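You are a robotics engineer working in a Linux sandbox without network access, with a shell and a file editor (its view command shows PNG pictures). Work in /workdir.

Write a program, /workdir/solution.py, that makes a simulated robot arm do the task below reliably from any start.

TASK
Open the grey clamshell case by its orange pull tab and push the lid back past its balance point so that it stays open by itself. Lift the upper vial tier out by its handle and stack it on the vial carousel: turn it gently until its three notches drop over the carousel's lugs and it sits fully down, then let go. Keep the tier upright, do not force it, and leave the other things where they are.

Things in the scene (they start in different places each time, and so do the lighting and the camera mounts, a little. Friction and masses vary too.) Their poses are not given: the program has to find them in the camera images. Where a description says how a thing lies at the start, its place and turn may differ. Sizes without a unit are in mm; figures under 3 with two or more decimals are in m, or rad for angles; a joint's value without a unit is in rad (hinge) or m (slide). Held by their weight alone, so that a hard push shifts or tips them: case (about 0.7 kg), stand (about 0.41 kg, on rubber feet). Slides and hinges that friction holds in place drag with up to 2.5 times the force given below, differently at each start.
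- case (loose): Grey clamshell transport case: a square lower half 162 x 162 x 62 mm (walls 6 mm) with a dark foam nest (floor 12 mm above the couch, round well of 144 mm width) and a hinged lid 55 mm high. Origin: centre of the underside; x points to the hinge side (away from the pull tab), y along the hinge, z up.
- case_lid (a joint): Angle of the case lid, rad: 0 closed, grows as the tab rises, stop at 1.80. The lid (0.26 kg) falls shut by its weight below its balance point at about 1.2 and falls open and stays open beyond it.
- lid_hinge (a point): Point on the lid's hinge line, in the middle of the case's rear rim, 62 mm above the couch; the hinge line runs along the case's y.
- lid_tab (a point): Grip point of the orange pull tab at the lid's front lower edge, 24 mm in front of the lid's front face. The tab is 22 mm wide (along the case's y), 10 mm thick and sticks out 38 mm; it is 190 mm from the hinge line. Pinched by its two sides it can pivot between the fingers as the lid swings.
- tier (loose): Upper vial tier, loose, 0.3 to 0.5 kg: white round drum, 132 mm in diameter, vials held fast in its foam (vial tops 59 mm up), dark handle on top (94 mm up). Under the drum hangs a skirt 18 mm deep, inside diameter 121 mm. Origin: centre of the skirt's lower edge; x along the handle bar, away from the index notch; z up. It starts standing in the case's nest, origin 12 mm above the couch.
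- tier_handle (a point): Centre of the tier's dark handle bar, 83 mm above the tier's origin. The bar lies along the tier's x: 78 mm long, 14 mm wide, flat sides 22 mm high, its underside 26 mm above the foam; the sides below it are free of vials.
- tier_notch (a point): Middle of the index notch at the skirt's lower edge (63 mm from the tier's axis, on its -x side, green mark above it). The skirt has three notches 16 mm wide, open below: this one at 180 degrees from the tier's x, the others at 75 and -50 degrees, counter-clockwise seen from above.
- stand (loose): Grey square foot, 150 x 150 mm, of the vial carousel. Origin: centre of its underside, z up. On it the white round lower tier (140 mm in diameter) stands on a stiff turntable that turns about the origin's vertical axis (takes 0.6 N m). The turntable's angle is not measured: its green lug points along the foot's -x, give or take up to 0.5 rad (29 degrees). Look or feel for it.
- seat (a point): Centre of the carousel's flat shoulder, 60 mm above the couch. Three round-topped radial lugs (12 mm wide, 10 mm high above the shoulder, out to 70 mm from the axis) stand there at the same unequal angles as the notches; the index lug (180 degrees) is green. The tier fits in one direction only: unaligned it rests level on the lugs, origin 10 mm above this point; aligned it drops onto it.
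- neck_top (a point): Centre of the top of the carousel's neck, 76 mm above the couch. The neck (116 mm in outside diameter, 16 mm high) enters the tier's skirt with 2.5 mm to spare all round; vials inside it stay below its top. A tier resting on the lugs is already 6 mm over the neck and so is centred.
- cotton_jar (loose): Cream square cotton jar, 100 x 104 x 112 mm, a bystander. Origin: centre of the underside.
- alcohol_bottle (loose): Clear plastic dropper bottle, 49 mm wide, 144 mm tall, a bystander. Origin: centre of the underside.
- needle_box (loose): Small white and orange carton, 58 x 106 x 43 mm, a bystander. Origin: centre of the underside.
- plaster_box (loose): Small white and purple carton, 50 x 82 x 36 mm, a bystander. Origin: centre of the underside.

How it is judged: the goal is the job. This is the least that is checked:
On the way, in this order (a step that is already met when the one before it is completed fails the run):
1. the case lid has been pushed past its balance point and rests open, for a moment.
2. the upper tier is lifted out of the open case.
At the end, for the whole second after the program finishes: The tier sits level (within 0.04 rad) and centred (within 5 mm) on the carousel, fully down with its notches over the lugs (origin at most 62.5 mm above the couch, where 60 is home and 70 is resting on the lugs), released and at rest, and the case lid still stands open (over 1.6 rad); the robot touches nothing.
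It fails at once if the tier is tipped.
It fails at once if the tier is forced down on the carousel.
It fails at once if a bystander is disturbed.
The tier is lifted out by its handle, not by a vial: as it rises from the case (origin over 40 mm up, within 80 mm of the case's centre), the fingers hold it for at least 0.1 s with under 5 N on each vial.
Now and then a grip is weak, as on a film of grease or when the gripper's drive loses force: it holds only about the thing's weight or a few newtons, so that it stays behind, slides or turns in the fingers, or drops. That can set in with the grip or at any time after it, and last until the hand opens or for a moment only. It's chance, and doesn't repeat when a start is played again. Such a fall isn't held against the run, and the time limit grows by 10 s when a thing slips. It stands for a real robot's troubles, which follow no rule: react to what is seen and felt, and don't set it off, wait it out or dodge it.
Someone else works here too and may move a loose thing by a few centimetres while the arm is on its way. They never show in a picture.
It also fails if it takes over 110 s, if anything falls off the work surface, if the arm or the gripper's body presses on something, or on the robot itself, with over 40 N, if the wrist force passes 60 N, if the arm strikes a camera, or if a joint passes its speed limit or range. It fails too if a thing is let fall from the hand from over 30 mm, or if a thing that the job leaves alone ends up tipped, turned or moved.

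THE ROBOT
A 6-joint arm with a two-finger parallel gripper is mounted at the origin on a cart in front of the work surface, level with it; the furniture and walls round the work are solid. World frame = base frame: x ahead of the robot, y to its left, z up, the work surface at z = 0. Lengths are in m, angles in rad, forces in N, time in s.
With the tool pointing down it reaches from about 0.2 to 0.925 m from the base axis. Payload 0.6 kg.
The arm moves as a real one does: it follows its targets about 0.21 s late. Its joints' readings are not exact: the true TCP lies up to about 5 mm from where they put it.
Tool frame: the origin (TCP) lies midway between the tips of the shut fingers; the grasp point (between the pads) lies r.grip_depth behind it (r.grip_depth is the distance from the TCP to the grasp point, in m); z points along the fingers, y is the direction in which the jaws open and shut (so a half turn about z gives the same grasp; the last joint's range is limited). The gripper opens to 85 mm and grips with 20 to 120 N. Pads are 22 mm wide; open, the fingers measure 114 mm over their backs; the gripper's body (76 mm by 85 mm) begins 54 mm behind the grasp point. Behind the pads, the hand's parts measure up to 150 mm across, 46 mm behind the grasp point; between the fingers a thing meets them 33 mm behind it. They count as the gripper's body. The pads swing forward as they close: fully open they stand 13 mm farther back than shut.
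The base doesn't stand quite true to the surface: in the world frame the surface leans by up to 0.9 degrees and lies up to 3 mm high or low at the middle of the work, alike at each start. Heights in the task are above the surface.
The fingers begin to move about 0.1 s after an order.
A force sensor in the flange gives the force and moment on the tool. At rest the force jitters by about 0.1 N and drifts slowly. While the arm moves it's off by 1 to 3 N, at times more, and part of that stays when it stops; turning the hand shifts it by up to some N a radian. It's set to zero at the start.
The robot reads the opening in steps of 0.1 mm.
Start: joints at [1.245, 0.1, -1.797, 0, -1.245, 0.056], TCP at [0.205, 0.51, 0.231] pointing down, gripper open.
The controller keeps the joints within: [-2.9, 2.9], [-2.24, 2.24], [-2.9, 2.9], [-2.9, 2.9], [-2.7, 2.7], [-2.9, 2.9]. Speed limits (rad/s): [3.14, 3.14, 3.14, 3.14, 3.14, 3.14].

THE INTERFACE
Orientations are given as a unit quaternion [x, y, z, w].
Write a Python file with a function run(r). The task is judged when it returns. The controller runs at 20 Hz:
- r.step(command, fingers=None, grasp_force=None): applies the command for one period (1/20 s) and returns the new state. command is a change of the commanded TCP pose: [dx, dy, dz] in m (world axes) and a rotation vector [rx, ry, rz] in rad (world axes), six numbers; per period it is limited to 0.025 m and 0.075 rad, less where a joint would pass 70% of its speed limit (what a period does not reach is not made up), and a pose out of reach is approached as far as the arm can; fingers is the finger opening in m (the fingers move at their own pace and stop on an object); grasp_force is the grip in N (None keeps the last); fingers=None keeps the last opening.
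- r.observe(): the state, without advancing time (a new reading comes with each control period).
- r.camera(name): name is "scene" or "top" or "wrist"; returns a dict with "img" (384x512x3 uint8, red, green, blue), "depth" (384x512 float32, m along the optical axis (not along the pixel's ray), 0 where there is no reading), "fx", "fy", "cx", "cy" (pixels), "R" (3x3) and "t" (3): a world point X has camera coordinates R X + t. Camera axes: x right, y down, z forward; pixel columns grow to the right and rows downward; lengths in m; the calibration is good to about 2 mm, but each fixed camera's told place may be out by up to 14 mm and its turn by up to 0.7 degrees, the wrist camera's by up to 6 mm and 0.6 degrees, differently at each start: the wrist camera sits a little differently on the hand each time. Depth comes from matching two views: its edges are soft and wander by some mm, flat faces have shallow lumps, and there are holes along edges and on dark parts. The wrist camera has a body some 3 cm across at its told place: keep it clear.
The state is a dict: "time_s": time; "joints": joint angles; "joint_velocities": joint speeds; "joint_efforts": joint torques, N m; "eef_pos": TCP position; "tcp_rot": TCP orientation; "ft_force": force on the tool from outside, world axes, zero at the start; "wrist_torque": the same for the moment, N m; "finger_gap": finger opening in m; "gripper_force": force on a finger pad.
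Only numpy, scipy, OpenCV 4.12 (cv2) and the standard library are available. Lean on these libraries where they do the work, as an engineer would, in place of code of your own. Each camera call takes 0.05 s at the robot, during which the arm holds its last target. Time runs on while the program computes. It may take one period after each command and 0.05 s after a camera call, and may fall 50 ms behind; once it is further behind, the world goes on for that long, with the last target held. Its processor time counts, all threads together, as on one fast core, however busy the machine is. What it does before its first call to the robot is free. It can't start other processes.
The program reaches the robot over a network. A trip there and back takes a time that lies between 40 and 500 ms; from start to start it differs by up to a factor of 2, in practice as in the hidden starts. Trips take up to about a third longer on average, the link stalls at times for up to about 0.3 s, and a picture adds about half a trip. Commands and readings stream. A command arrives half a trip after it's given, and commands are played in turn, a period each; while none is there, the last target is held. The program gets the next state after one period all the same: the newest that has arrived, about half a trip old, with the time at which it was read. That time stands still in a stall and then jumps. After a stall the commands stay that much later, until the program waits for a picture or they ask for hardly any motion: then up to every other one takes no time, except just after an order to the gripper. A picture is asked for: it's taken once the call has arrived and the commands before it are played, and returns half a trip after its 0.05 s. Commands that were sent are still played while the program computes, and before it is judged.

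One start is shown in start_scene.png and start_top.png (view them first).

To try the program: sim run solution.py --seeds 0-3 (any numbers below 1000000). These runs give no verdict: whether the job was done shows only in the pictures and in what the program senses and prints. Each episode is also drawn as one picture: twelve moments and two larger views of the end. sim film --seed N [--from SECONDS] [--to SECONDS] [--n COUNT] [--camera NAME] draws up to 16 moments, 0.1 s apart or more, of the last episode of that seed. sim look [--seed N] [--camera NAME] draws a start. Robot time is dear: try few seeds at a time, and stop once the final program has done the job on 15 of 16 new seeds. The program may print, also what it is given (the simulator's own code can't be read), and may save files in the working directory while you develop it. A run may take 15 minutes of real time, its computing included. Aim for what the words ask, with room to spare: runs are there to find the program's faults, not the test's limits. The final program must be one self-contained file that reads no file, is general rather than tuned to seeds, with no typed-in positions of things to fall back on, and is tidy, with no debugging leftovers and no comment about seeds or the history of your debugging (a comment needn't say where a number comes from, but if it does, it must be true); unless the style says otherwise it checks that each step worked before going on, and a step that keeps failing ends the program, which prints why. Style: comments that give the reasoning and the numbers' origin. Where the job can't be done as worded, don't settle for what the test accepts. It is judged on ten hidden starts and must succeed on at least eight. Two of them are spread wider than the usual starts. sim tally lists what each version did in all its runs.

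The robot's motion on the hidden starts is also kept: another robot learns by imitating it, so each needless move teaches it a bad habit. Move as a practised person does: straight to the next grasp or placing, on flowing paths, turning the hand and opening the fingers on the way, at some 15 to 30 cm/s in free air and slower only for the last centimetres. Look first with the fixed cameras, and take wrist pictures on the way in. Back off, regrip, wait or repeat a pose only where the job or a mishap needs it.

View /workdir/start_scene.png

View /workdir/start_top.png

```bash
cd /workdir; ls -la; sim --help; sim run --help; sim look --help; sim film --help; nproc; python3 -V
```

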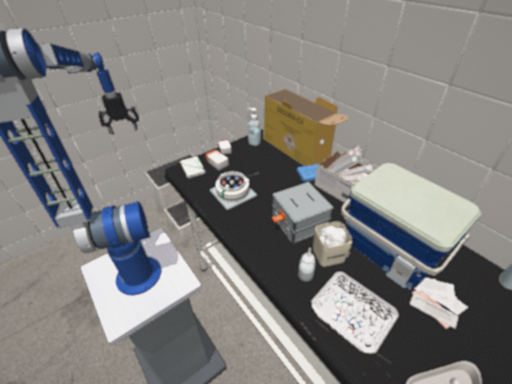

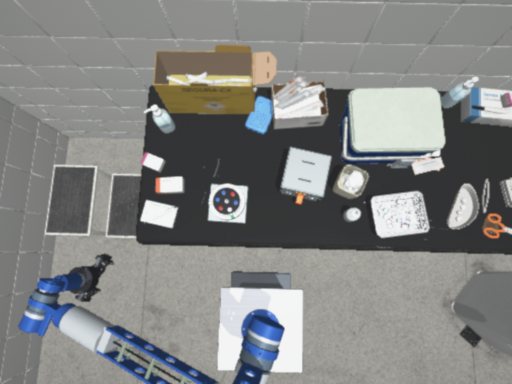

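```text
total 516
drwxr-xr-x  3 agent agent   4096 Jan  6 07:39 .
drwxr-xr-x 23 root  root    4096 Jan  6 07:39 ..
drwxr-xr-x  2 agent agent   4096 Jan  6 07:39 pics
-rw-r--r--  1 agent agent 282738 Jan  1  1970 start_scene.png
-rw-r--r--  1 agent agent 228142 Jan  1  1970 start_top.png
usage: sim [-h] {run,look,film,tally} ...

positional arguments:
  {run,look,film,tally}

options:
  -h, --help            show this help message and exit
usage: sim run [-h] [--seeds SEEDS] [--film] program

positional arguments:
  program

options:
  -h, --help     show this help message and exit
  --seeds SEEDS
  --film
usage: sim look [-h] [--seed SEED] [--camera CAMERA]

options:
  -h, --help       show this help message and exit
  --seed SEED
  --camera CAMERA
usage: sim film [-h] [--seed SEED] [--from START] [--to STOP] [--n N]
                [--camera CAMERA]

options:
  -h, --help       show this help message and exit
  --seed SEED
  --from START
  --to STOP
  --n N
  --camera CAMERA
4
Python 3.13.15
```

```bash
cd /workdir; mkdir -p data; cat > grab.py <<'E'
import numpy as np, pickle, time, os, glob
def run(r):
    s=r.observe(); print(s); print(r.grip_depth, [a for a in dir(r) if not a.startswith('__')])
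    d={n:r.camera(n) for n in ('top','scene','wrist')}
    d['s']=s
    print(r.observe()['time_s'])
    k=len(glob.glob('/workdir/data/g*.pkl'))
    pickle.dump(d,open(f'/workdir/data/g{k}.pkl','wb'))
    for n in ('top','scene','wrist'):
        c=d[n]; print(n,c['fx'],c['cx'],c['cy'],-c['R'].T@c['t'],c['R'].round(3).tolist())
E
time sim run grab.py --seeds 0-7; ls data pics; python3 -c "import cv2,scipy,matplotlib"
```

```text
seed 0: ran (2.32 s)
  peaks (forces smoothed over 0.04 s; joint_speed as a share of its limit): {'wrist_N': 0.02, 'joint_speed': 0.0}
  printed:
    {'time_s': 0.0, 'joints': array([ 1.24540057e+00,  9.98078860e-02, -1.79841137e+00,  7.27873072e-05,
           -1.24473611e+00,  5.63771859e-02]), 'joint_velocities': array([ 1.05293862e-03, -4.23111230e-04, -2.61110000e-03, -1.03227455e-03,
            2.42385342e-04,  4.22858511e-05]), 'joint_efforts': array([-1.44945419e-01, -1.90924023e+01,  1.39777342e+01, -5.20831636e-01,
           -7.80914148e-03,  1.97970716e-02]), 'eef_pos': array([0.20467761, 0.50980947, 0.23064534]), 'tcp_rot': array([ 8.28428450e-01,  5.60094489e-01, -5.62932588e-04,  3.85407445e-04]), 'ft_force': array([0., 0., 0.]), 'wrist_torque': array([-7.86272751e-05, -1.10631088e-03,  6.69218957e-04]), 'gripper_force': 0.0, 'finger_gap': 0.085442}
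    0.0187 ['Unreachable', 'camera', 'grip_depth', 'observe', 'step']
    0.9167
    top 343.5948258630954 257.5299107196146 188.48291904501045 [0.31859172 0.02028877 1.37931961] [[-0.003, -1.0, -0.01], [-0.985, 0.005, -0.174], [0.174, 0.009, -0.985]]
    scene 297.6690040147112 256.99159965326186 188.83193795076505 [-0.00784372 -0.71228864  0.87972216] [[0.781, -0.623, -0.045], [-0.443, -0.501, -0.744], [0.44, 0.601, -0.667]]
    wrist 305.1304917059061 255.43771842179535 195.2074680453552 [0.23736265 0.57401618 0.37415848] [[0.928, -0.373, 0.0], [-0.358, -0.891, 0.281], [-0.105, -0.261, -0.96]]
seed 1: ran (2.32 s)
  peaks (forces smoothed over 0.04 s; joint_speed as a share of its limit): {'wrist_N': 0.02, 'joint_speed': 0.0}
  printed:
    {'time_s': 0.0, 'joints': array([ 1.24541124e+00,  9.98176649e-02, -1.79842625e+00,  6.21661346e-05,
           -1.24473310e+00,  5.64054095e-02]), 'joint_velocities': array([-0.00025058,  0.00049578, -0.00233308, -0.00032621,  0.00386967,
            0.00168703]), 'joint_efforts': array([ -0.13421222, -19.15730583,  14.00223108,  -0.51348123,
             0.04688483,   0.04609046]), 'eef_pos': array([0.20467308, 0.50980484, 0.23063291]), 'tcp_rot': array([ 8.28432406e-01,  5.60088626e-01, -5.68487326e-04,  3.95977299e-04]), 'ft_force': array([0., 0., 0.]), 'wrist_torque': array([0.01282277, 0.00854802, 0.00483176]), 'gripper_force': 0.0, 'finger_gap': 0.085442}
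    0.0187 ['Unreachable', 'camera', 'grip_depth', 'observe', 'step']
    0.925
    top 343.5948258630954 257.5299107196146 188.48291904501045 [0.30837253 0.01273981 1.36849337] [[-0.019, -1.0, -0.013], [-0.988, 0.021, -0.15], [0.15, 0.01, -0.989]]
    scene 297.6690040147112 256.99159965326186 188.83193795076505 [ 0.01174189 -0.69151118  0.87477964] [[0.788, -0.615, -0.018], [-0.418, -0.513, -0.75], [0.452, 0.598, -0.662]]
    wrist 305.1304917059061 255.43771842179535 195.2074680453552 [0.23736823 0.57401326 0.37415762] [[0.928, -0.373, 0.0], [-0.358, -0.891, 0.281], [-0.105, -0.261, -0.96]]
seed 2: ran (2.51 s)
  peaks (forces smoothed over 0.04 s; joint_speed as a share of its limit): {'wrist_N': 0.02, 'joint_speed': 0.0}
  printed:
    {'time_s': 0.0, 'joints': array([ 1.24542560e+00,  9.98180301e-02, -1.79841938e+00,  7.17922673e-05,
           -1.24474471e+00,  5.64139700e-02]), 'joint_velocities': array([-0.00048565, -0.00068112,  0.00047528,  0.00043236,  0.00295631,
           -0.00134376]), 'joint_efforts': array([-1.44767612e-01, -1.92009347e+01,  1.39758000e+01, -5.21818337e-01,
           -3.31803305e-03, -3.56540147e-02]), 'eef_pos': array([0.20466303, 0.50980829, 0.23063579]), 'tcp_rot': array([ 8.28431644e-01,  5.60089749e-01, -5.73278066e-04,  3.93905999e-04]), 'ft_force': array([0., 0., 0.]), 'wrist_torque': array([-0.00019684,  0.00186287,  0.00140478]), 'gripper_force': 0.0, 'finger_gap': 0.085442}
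    0.0187 ['Unreachable', 'camera', 'grip_depth', 'observe', 'step']
    1.0833
    top 343.5948258630954 257.5299107196146 188.48291904501045 [3.02010550e-01 9.64775789e-04 1.40623145e+00] [[-0.03, -0.999, -0.021], [-0.984, 0.034, -0.173], [0.173, 0.016, -0.985]]
    scene 297.6690040147112 256.99159965326186 188.83193795076505 [-0.01506544 -0.70615096  0.88051914] [[0.792, -0.61, -0.015], [-0.416, -0.522, -0.744], [0.446, 0.596, -0.668]]
    wrist 305.1304917059061 255.43771842179535 195.2074680453552 [0.23737148 0.5740168  0.37415373] [[0.928, -0.373, 0.0], [-0.358, -0.891, 0.281], [-0.105, -0.261, -0.96]]
seed 3: ran (2.18 s)
  peaks (forces smoothed over 0.04 s; joint_speed as a share of its limit): {'wrist_N': 0.02, 'joint_speed': 0.0}
  printed:
    {'time_s': 0.0, 'joints': array([ 1.24541525e+00,  9.98161102e-02, -1.79843004e+00,  7.05796565e-05,
           -1.24471874e+00,  5.63997872e-02]), 'joint_velocities': array([-0.00079608,  0.00110531, -0.00051713,  0.00080758,  0.00144175,
           -0.0009011 ]), 'joint_efforts': array([-1.86193373e-01, -1.92742356e+01,  1.39646494e+01, -4.66289692e-01,
            2.00381795e-02, -7.09889111e-03]), 'eef_pos': array([0.20466954, 0.50980876, 0.23063152]), 'tcp_rot': array([ 8.28430467e-01,  5.60091501e-01, -5.66080253e-04,  3.89135223e-04]), 'ft_force': array([0., 0., 0.]), 'wrist_torque': array([-0.01009466,  0.0015811 ,  0.00769541]), 'gripper_force': 0.0, 'finger_gap': 0.085442}
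    0.0187 ['Unreachable', 'camera', 'grip_depth', 'observe', 'step']
    0.8
    top 343.5948258630954 257.5299107196146 188.48291904501045 [3.16266096e-01 1.11354736e-03 1.39932842e+00] [[-0.012, -1.0, -0.012], [-0.988, 0.014, -0.157], [0.157, 0.009, -0.988]]
    scene 297.6690040147112 256.99159965326186 188.83193795076505 [-0.00286396 -0.69272274  0.88539973] [[0.813, -0.582, 0.009], [-0.382, -0.545, -0.746], [0.439, 0.603, -0.666]]
    wrist 305.1304917059061 255.43771842179535 195.2074680453552 [0.23736427 0.57401522 0.3741583 ] [[0.928, -0.373, 0.0], [-0.358, -0.891, 0.281], [-0.105, -0.261, -0.96]]
seed 4: ran (2.18 s)
  peaks (forces smoothed over 0.04 s; joint_speed as a share of its limit): {'wrist_N': 0.02, 'joint_speed': 0.0}
  printed:
    {'time_s': 0.0, 'joints': array([ 1.24541376e+00,  9.98181141e-02, -1.79842240e+00,  7.91355424e-05,
           -1.24473087e+00,  5.63990598e-02]), 'joint_velocities': array([-9.56866983e-05,  6.09858155e-04, -1.25957674e-03, -1.08915851e-03,
            9.44110239e-04,  4.90674904e-04]), 'joint_efforts': array([ -0.15339938, -19.23933759,  13.96442768,  -0.50219045,
            -0.04758213,  -0.02708585]), 'eef_pos': array([0.20466792, 0.50980905, 0.23063393]), 'tcp_rot': array([ 8.28431450e-01,  5.60090043e-01, -5.71119099e-04,  3.87878986e-04]), 'ft_force': array([0., 0., 0.]), 'wrist_torque': array([ 0.00179071, -0.00334923,  0.01567275]), 'gripper_force': 0.0, 'finger_gap': 0.085442}
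    0.0187 ['Unreachable', 'camera', 'grip_depth', 'observe', 'step']
    0.8083
    top 343.5948258630954 257.5299107196146 188.48291904501045 [0.31213839 0.00986297 1.36152632] [[-0.038, -0.999, -0.009], [-0.984, 0.039, -0.175], [0.176, 0.002, -0.984]]
    scene 297.6690040147112 256.99159965326186 188.83193795076505 [ 0.0029407  -0.68454405  0.90375611] [[0.79, -0.613, -0.014], [-0.43, -0.537, -0.726], [0.438, 0.579, -0.688]]
    wrist 305.1304917059061 255.43771842179535 195.2074680453552 [0.23737003 0.57401137 0.37415779] [[0.928, -0.373, 0.0], [-0.358, -0.891, 0.281], [-0.105, -0.261, -0.96]]
seed 5: ran (2.13 s)
  peaks (forces smoothed over 0.04 s; joint_speed as a share of its limit): {'wrist_N': 0.02, 'joint_speed': 0.0}
  printed:
    {'time_s': 0.0, 'joints': array([ 1.24541606e+00,  9.98067999e-02, -1.79842517e+00,  5.43075530e-05,
           -1.24472884e+00,  5.63856524e-02]), 'joint_velocities': array([ 6.22539164e-04,  2.15287555e-03, -1.64240205e-03, -1.93018061e-03,
            2.39508646e-03,  1.26481107e-05]), 'joint_efforts': array([ -0.1485036 , -19.33005179,  13.91485267,  -0.47937773,
            -0.06086637,   0.02304205]), 'eef_pos': array([0.20467343, 0.50980709, 0.23063972]), 'tcp_rot': array([ 8.28424822e-01,  5.60099853e-01, -5.59794460e-04,  3.94027859e-04]), 'ft_force': array([0., 0., 0.]), 'wrist_torque': array([-0.01508331, -0.00530497, -0.00128682]), 'gripper_force': 0.0, 'finger_gap': 0.085442}
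    0.0187 ['Unreachable', 'camera', 'grip_depth', 'observe', 'step']
    0.7583
    top 343.5948258630954 257.5299107196146 188.48291904501045 [0.28937412 0.00823314 1.3940829 ] [[-0.025, -1.0, -0.01], [-0.983, 0.027, -0.183], [0.183, 0.006, -0.983]]
    scene 297.6690040147112 256.99159965326186 188.83193795076505 [ 0.0028586  -0.67955015  0.87792864] [[0.777, -0.629, -0.025], [-0.428, -0.499, -0.753], [0.461, 0.596, -0.657]]
    wrist 305.1304917059061 255.43771842179535 195.2074680453552 [0.2373674  0.57401859 0.37415446] [[0.928, -0.373, 0.0], [-0.358, -0.891, 0.281], [-0.105, -0.261, -0.96]]
seed 6: ran (2.07 s)
  peaks (forces smoothed over 0.04 s; joint_speed as a share of its limit): {'wrist_N': 0.02, 'joint_speed': 0.0}
  printed:
    {'time_s': 0.0, 'joints': array([ 1.24539961e+00,  9.98050473e-02, -1.79842556e+00,  6.60019792e-05,
           -1.24474825e+00,  5.64121283e-02]), 'joint_velocities': array([-0.00090869,  0.00178868, -0.00058455, -0.00123799,  0.00121024,
            0.0006313 ]), 'joint_efforts': array([ -0.16879021, -19.2445616 ,  13.97252518,  -0.4558073 ,
             0.04405061,   0.02213123]), 'eef_pos': array([0.20467667, 0.50979895, 0.23064003]), 'tcp_rot': array([ 8.28437888e-01,  5.60080516e-01, -5.70324020e-04,  3.95090567e-04]), 'ft_force': array([0., 0., 0.]), 'wrist_torque': array([ 0.0018656 , -0.01009399,  0.00696018]), 'gripper_force': 0.0, 'finger_gap': 0.085442}
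    0.0187 ['Unreachable', 'camera', 'grip_depth', 'observe', 'step']
    0.7083
    top 343.5948258630954 257.5299107196146 188.48291904501045 [ 0.29367748 -0.00856665  1.4004752 ] [[0.027, -1.0, -0.008], [-0.985, -0.025, -0.169], [0.169, 0.012, -0.986]]
    scene 297.6690040147112 256.99159965326186 188.83193795076505 [ 0.01199273 -0.67795187  0.90413771] [[0.785, -0.619, -0.027], [-0.432, -0.514, -0.741], [0.445, 0.593, -0.671]]
    wrist 305.1304917059061 255.43771842179535 195.2074680453552 [0.23736687 0.57401323 0.37415831] [[0.928, -0.373, 0.0], [-0.358, -0.891, 0.281], [-0.105, -0.261, -0.96]]
seed 7: ran (2.23 s)
  peaks (forces smoothed over 0.04 s; joint_speed as a share of its limit): {'wrist_N': 0.02, 'joint_speed': 0.0}
  printed:
    {'time_s': 0.0, 'joints': array([ 1.24540352e+00,  9.98184781e-02, -1.79842783e+00,  5.02098741e-05,
           -1.24473079e+00,  5.63891078e-02]), 'joint_velocities': array([-6.41341823e-04,  2.34697335e-04, -6.23817448e-04, -7.79962812e-05,
            3.37715103e-03, -1.04731529e-03]), 'joint_efforts': array([ -0.15468457, -19.18875788,  13.93240782,  -0.40860502,
            -0.04124316,  -0.0688333 ]), 'eef_pos': array([0.20468029, 0.50980226, 0.23063214]), 'tcp_rot': array([ 8.28428928e-01,  5.60093771e-01, -5.65095447e-04,  4.00500493e-04]), 'ft_force': array([0., 0., 0.]), 'wrist_torque': array([ 0.01189501, -0.0041461 , -0.01098271]), 'gripper_force': 0.0, 'finger_gap': 0.085442}
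    0.0187 ['Unreachable', 'camera', 'grip_depth', 'observe', 'step']
    0.8333
    top 343.5948258630954 257.5299107196146 188.48291904501045 [0.30767024 0.01745069 1.36734526] [[-0.012, -1.0, 0.014], [-0.986, 0.009, -0.165], [0.165, -0.015, -0.986]]
    scene 297.6690040147112 256.99159965326186 188.83193795076505 [-0.02398902 -0.69892599  0.87194371] [[0.764, -0.644, -0.031], [-0.438, -0.483, -0.758], [0.474, 0.593, -0.651]]
    wrist 305.1304917059061 255.43771842179535 195.2074680453552 [0.23737303 0.57400663 0.37415945] [[0.928, -0.373, 0.0], [-0.358, -0.891, 0.281], [-0.105, -0.261, -0.96]]
8 run
data:
g0.pkl
g1.pkl
g2.pkl
g3.pkl
g4.pkl
g5.pkl
g6.pkl
g7.pkl

pics:

real	0m14.034s
user	0m0.024s
sys	0m0.004s
Traceback (most recent call last):
  File "<string>", line 1, in <module>
    import cv2,scipy,matplotlib
ModuleNotFoundError: No module named 'matplotlib'
```

```bash
cd /workdir; cat > v.py <<'E'
import numpy as np,cv2,pickle
def cloud(c):
    h,w=c['depth'].shape; u,v=np.meshgrid(np.arange(w),np.arange(h)); d=c['depth']
    P=np.stack([(u-c['cx'])/c['fx']*d,(v-c['cy'])/c['fy']*d,d],-1)
    return (P-c['t'])@c['R']
def hm(c,lo=-0.02,hi=0.16):
    P=cloud(c); z=np.clip((P[...,2]-lo)/(hi-lo),0,1)
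    im=cv2.applyColorMap((z*255).astype(np.uint8),cv2.COLORMAP_TURBO); im[c['depth']==0]=0
    return im
E
python3 - <<'E'
from v import *
A=[];B=[];C=[]
for k in range(8):
    d=pickle.load(open(f'data/g{k}.pkl','rb'))
    c=d['top']
    f=lambda im:cv2.resize(im[90:260,130:420],None,fx=1.7,fy=1.7,interpolation=cv2.INTER_CUBIC)
    A.append(np.hstack([f(c['img'][...,::-1]),f(hm(c))]))
    c=d['scene']
    f=lambda im:cv2.resize(im[120:290,150:440],None,fx=1.7,fy=1.7,interpolation=cv2.INTER_CUBIC)
    B.append(np.hstack([f(c['img'][...,::-1]),f(hm(c))]))
cv2.imwrite('a.png',np.hstack([np.vstack(A[:4]),np.vstack(A[4:])]))
cv2.imwrite('b.png',np.hstack([np.vstack(B[:4]),np.vstack(B[4:])]))
cv2.imwrite('c.png',np.hstack([d['wrist']['img'][...,::-1],hm(d['wrist'],-.8,.4)]))
E
```

View /workdir/a.png

View /workdir/b.png

View /workdir/c.png

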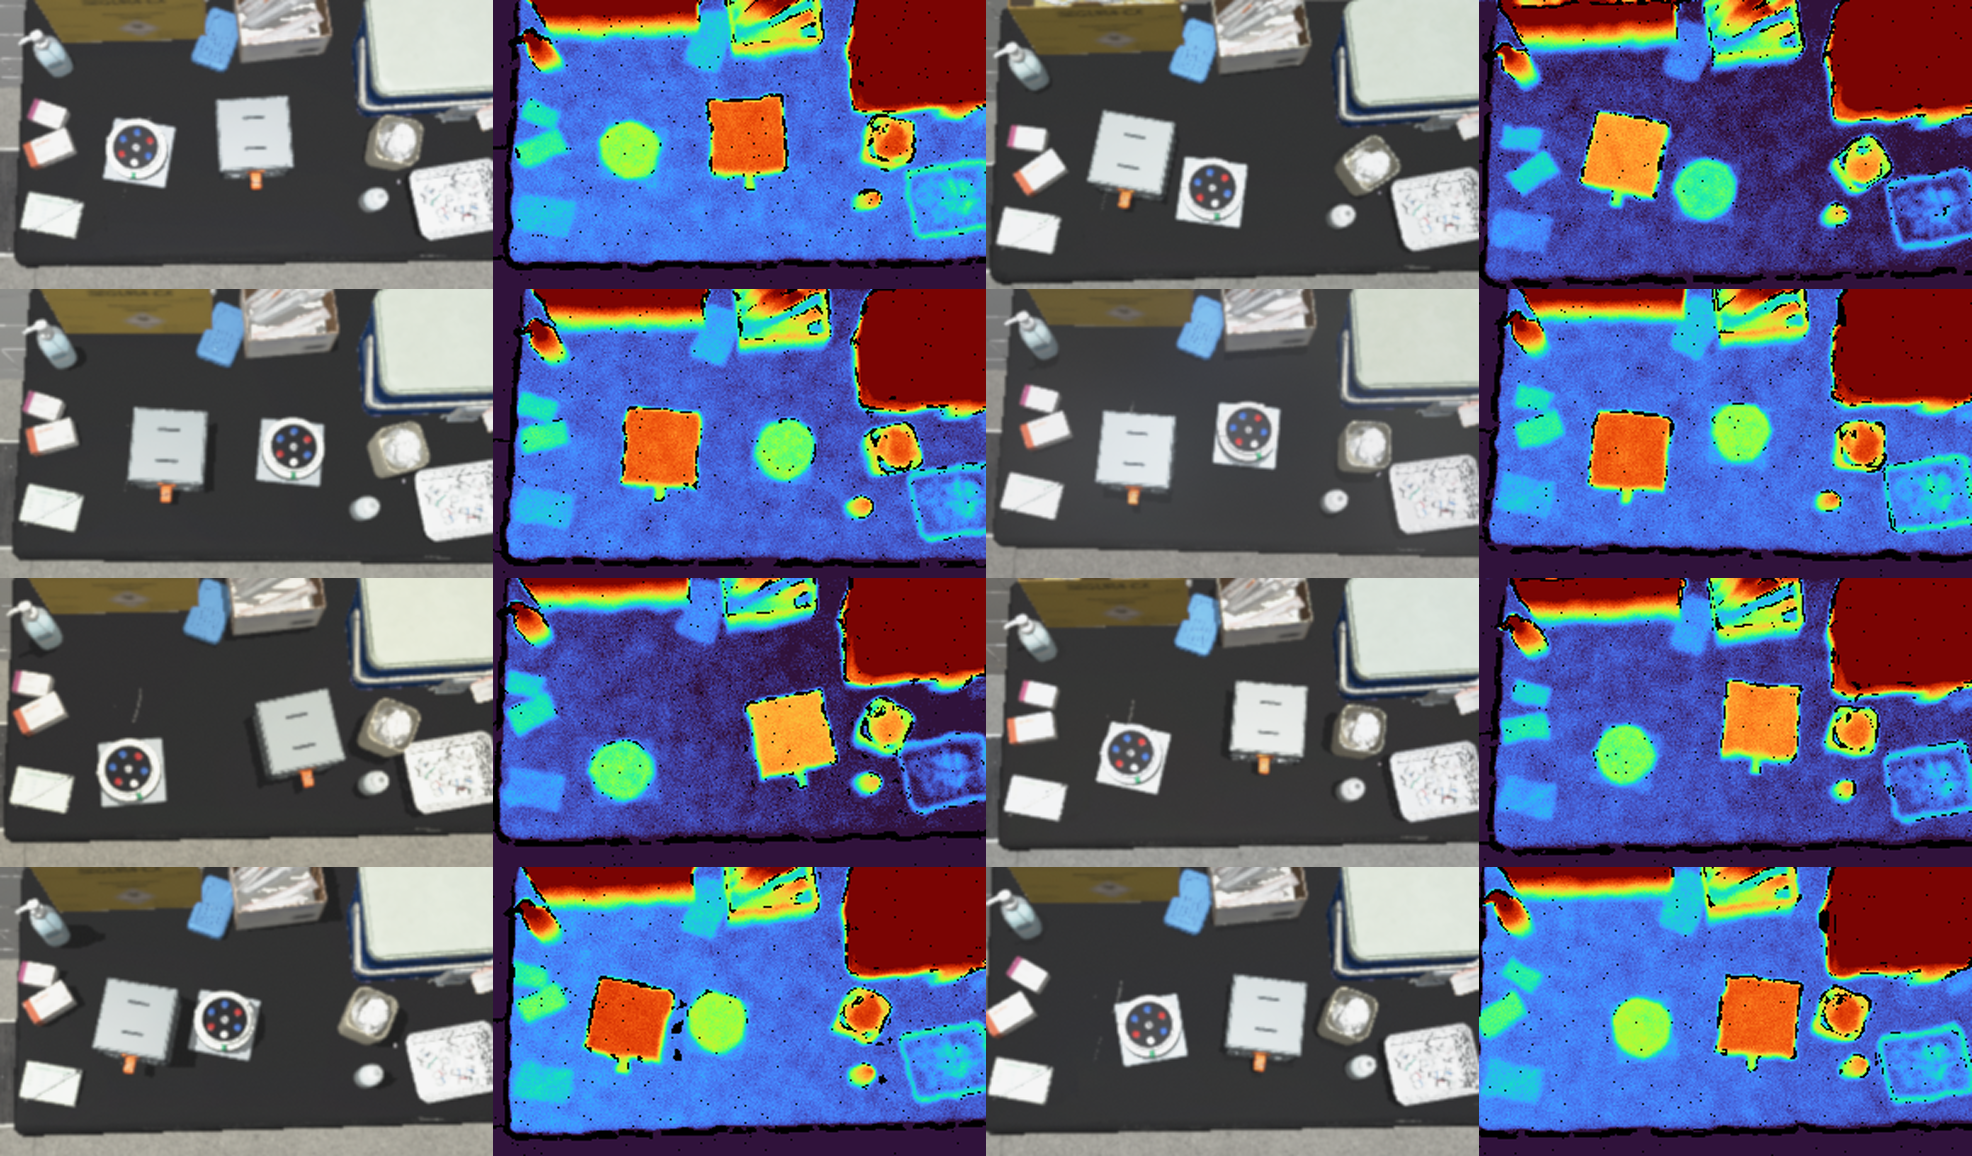

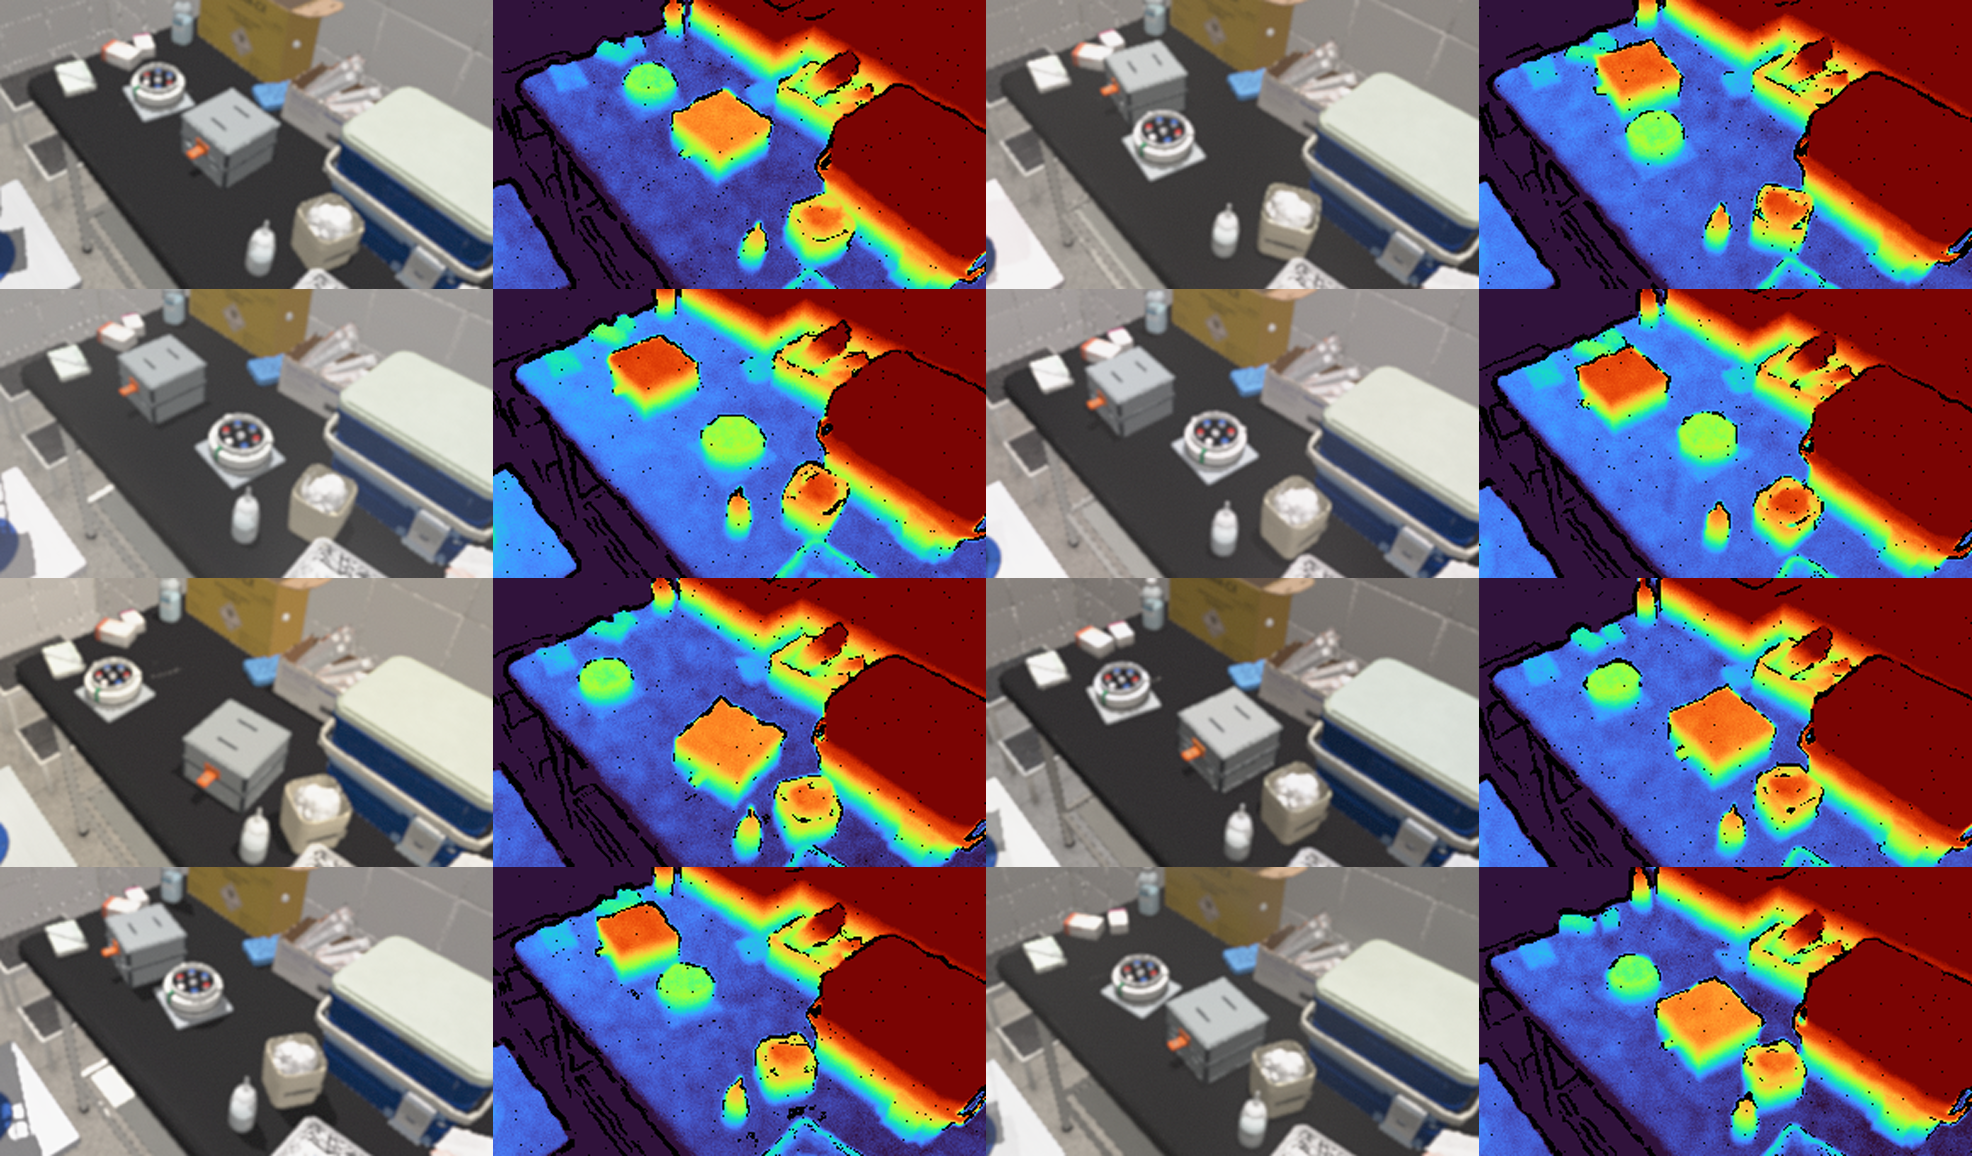

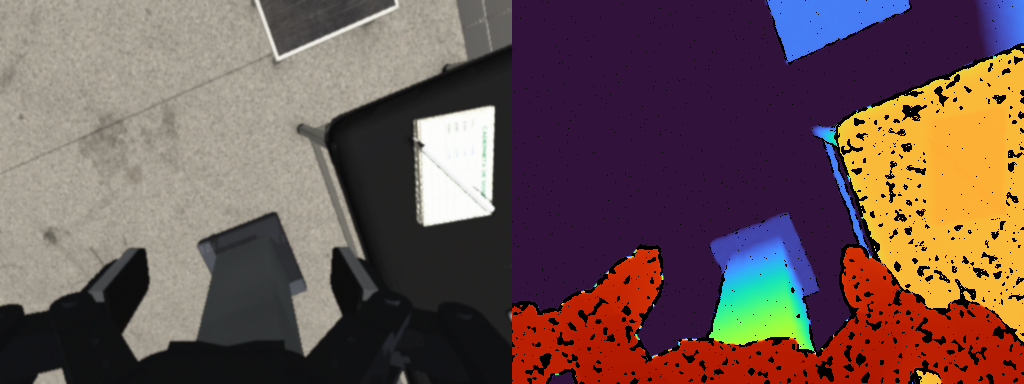

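```bash
cd /workdir; cat > coarse.py <<'E'
import numpy as np, cv2
from scipy.spatial.transform import Rotation as Rot
def cloud(c):
    h,w=c['depth'].shape; u,v=np.meshgrid(np.arange(w),np.arange(h)); d=c['depth']
    P=np.stack([(u-c['cx'])/c['fx']*d,(v-c['cy'])/c['fy']*d,d],-1)
    return (P-c['t'])@c['R']
def plane(P):
    co=np.array([0,0,np.median(P[:,2])]); A=np.c_[P[:,:2],np.ones(len(P))]
    for tol in (.02,.01,.006,.004):
        k=abs(A@co-P[:,2])<tol; co=np.linalg.lstsq(A[k],P[k,2],rcond=None)[0]
    return co
def coarse(c):
    P=cloud(c); ok=(c['depth']>0)&(P[...,0]>.3)&(P[...,0]<.9)&(abs(P[...,1])<.55)
    hsv=cv2.cvtColor(c['img'],cv2.COLOR_RGB2HSV)
    co=plane(P[ok&(abs(P[...,2])<.04)&(hsv[...,2]<90)])
    H=P[...,2]-P[...,:2]@co[:2]-co[2]
    out={'plane':co}
    for name,lo,hi,size in(('case',.10,.135,.162),('stand',.05,.09,.135)):
        m=(ok&(H>lo)&(H<hi)).astype(np.uint8)
        m=cv2.morphologyEx(cv2.morphologyEx(m,cv2.MORPH_CLOSE,np.ones((3,3))),cv2.MORPH_OPEN,np.ones((7,7)))
        n,L=cv2.connectedComponents(m); best=[]
        for i in range(1,n):
            q=P[(L==i)&ok&(H>lo)&(H<hi)]
            if len(q)<200: continue
            (x,y),(a,b),an=cv2.minAreaRect(q[:,:2].astype(np.float32))
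            best.append((abs(a-size)+abs(b-size),x,y,np.radians((an+45)%90-45),a,b))
        out[name]=np.array(min(best))
    return out
E
python3 - <<'E'
from v import *
from coarse import coarse
from scipy.spatial.transform import Rotation as Rot
np.set_printoptions(precision=4,suppress=True,linewidth=150)
A=[]
for k in range(8):
    d=pickle.load(open(f'data/g{k}.pkl','rb'))
    print(coarse(d['top']))
    c=d['wrist']; s=d['s']; R=Rot.from_quat(s['tcp_rot']).as_matrix()
    if k==0: print(R.T@(-c['R'].T@c['t']-s['eef_pos']), R.T@c['R'].T, c['fx'],c['fy'])
    T=(cloud(c)-s['eef_pos'])@R
    z=cv2.applyColorMap((np.clip((T[...,2]+.06)/.07,0,1)*255).astype(np.uint8),cv2.COLORMAP_TURBO); z[c['depth']==0]=0
    g=(255*(c['img'][...,::-1]/255.)**.6).astype(np.uint8)
    A.append(cv2.resize(np.hstack([g[230:350,70:410],z[230:350,70:410]]),None,fx=1.45,fy=1.45*1.0,interpolation=cv2.INTER_CUBIC))
cv2.imwrite('a.png',np.hstack([np.vstack(A[:4]),np.vstack(A[4:])]))
cv2.imwrite('b.png',cv2.resize(g[220:384,60:420],None,fx=5,fy=5,interpolation=cv2.INTER_NEAREST))
E
```

View /workdir/a.png

View /workdir/b.png

```text
{'plane': array([-0.0121,  0.0033,  0.0121]), 'case': array([ 0.0088,  0.5979, -0.0709,  0.0226,  0.1696,  0.1608]), 'stand': array([0.0128, 0.5764, 0.2024, 0.0131, 0.1283, 0.1289])}
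[ 0.0716  0.0064 -0.1436] [[-0.0003 -0.9601 -0.2796]
 [ 1.     -0.0003 -0.    ]
 [-0.0001 -0.2796  0.9601]] 305.1304917059061 305.1304917059061
{'plane': array([-0.0099,  0.0118,  0.0059]), 'case': array([ 0.0023,  0.5676,  0.143 , -0.0821,  0.1631,  0.1631]), 'stand': array([ 0.0142,  0.5674, -0.1402, -0.0335,  0.1222,  0.1337])}
{'plane': array([-0.0096,  0.019 , -0.0072]), 'case': array([ 0.0055,  0.5277, -0.1561,  0.1747,  0.1648,  0.1647]), 'stand': array([ 0.0095,  0.4598,  0.2296, -0.7249,  0.1317,  0.1288])}
{'plane': array([-0.0044,  0.0146,  0.0094]), 'case': array([ 0.0082,  0.5708,  0.2058, -0.2609,  0.1666,  0.1656]), 'stand': array([ 0.0142,  0.5681,  0.0055, -0.0401,  0.1238,  0.132 ])}
{'plane': array([-0.0136,  0.0121, -0.0048]), 'case': array([ 0.0038,  0.5795,  0.1705, -0.204 ,  0.1588,  0.1613]), 'stand': array([ 0.0152,  0.4979, -0.0048, -0.0352,  0.1283,  0.1265])}
{'plane': array([-0.0059,  0.0041,  0.007 ]), 'case': array([ 0.0057,  0.5256,  0.1604, -0.0334,  0.1645,  0.1652]), 'stand': array([ 0.0158,  0.5872, -0.094 ,  0.02  ,  0.1296,  0.1246])}
{'plane': array([-0.0084,  0.0108, -0.0009]), 'case': array([ 0.0021,  0.5864, -0.1342, -0.1216,  0.1621,  0.16  ]), 'stand': array([0.0123, 0.5253, 0.1811, 0.0178, 0.1303, 0.1274])}
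{'plane': array([0.0004, 0.0117, 0.0046]), 'case': array([ 0.0076,  0.5605, -0.1399, -0.1254,  0.1654,  0.1662]), 'stand': array([0.0232, 0.5445, 0.1202, 0.0087, 0.1266, 0.1202])}
```

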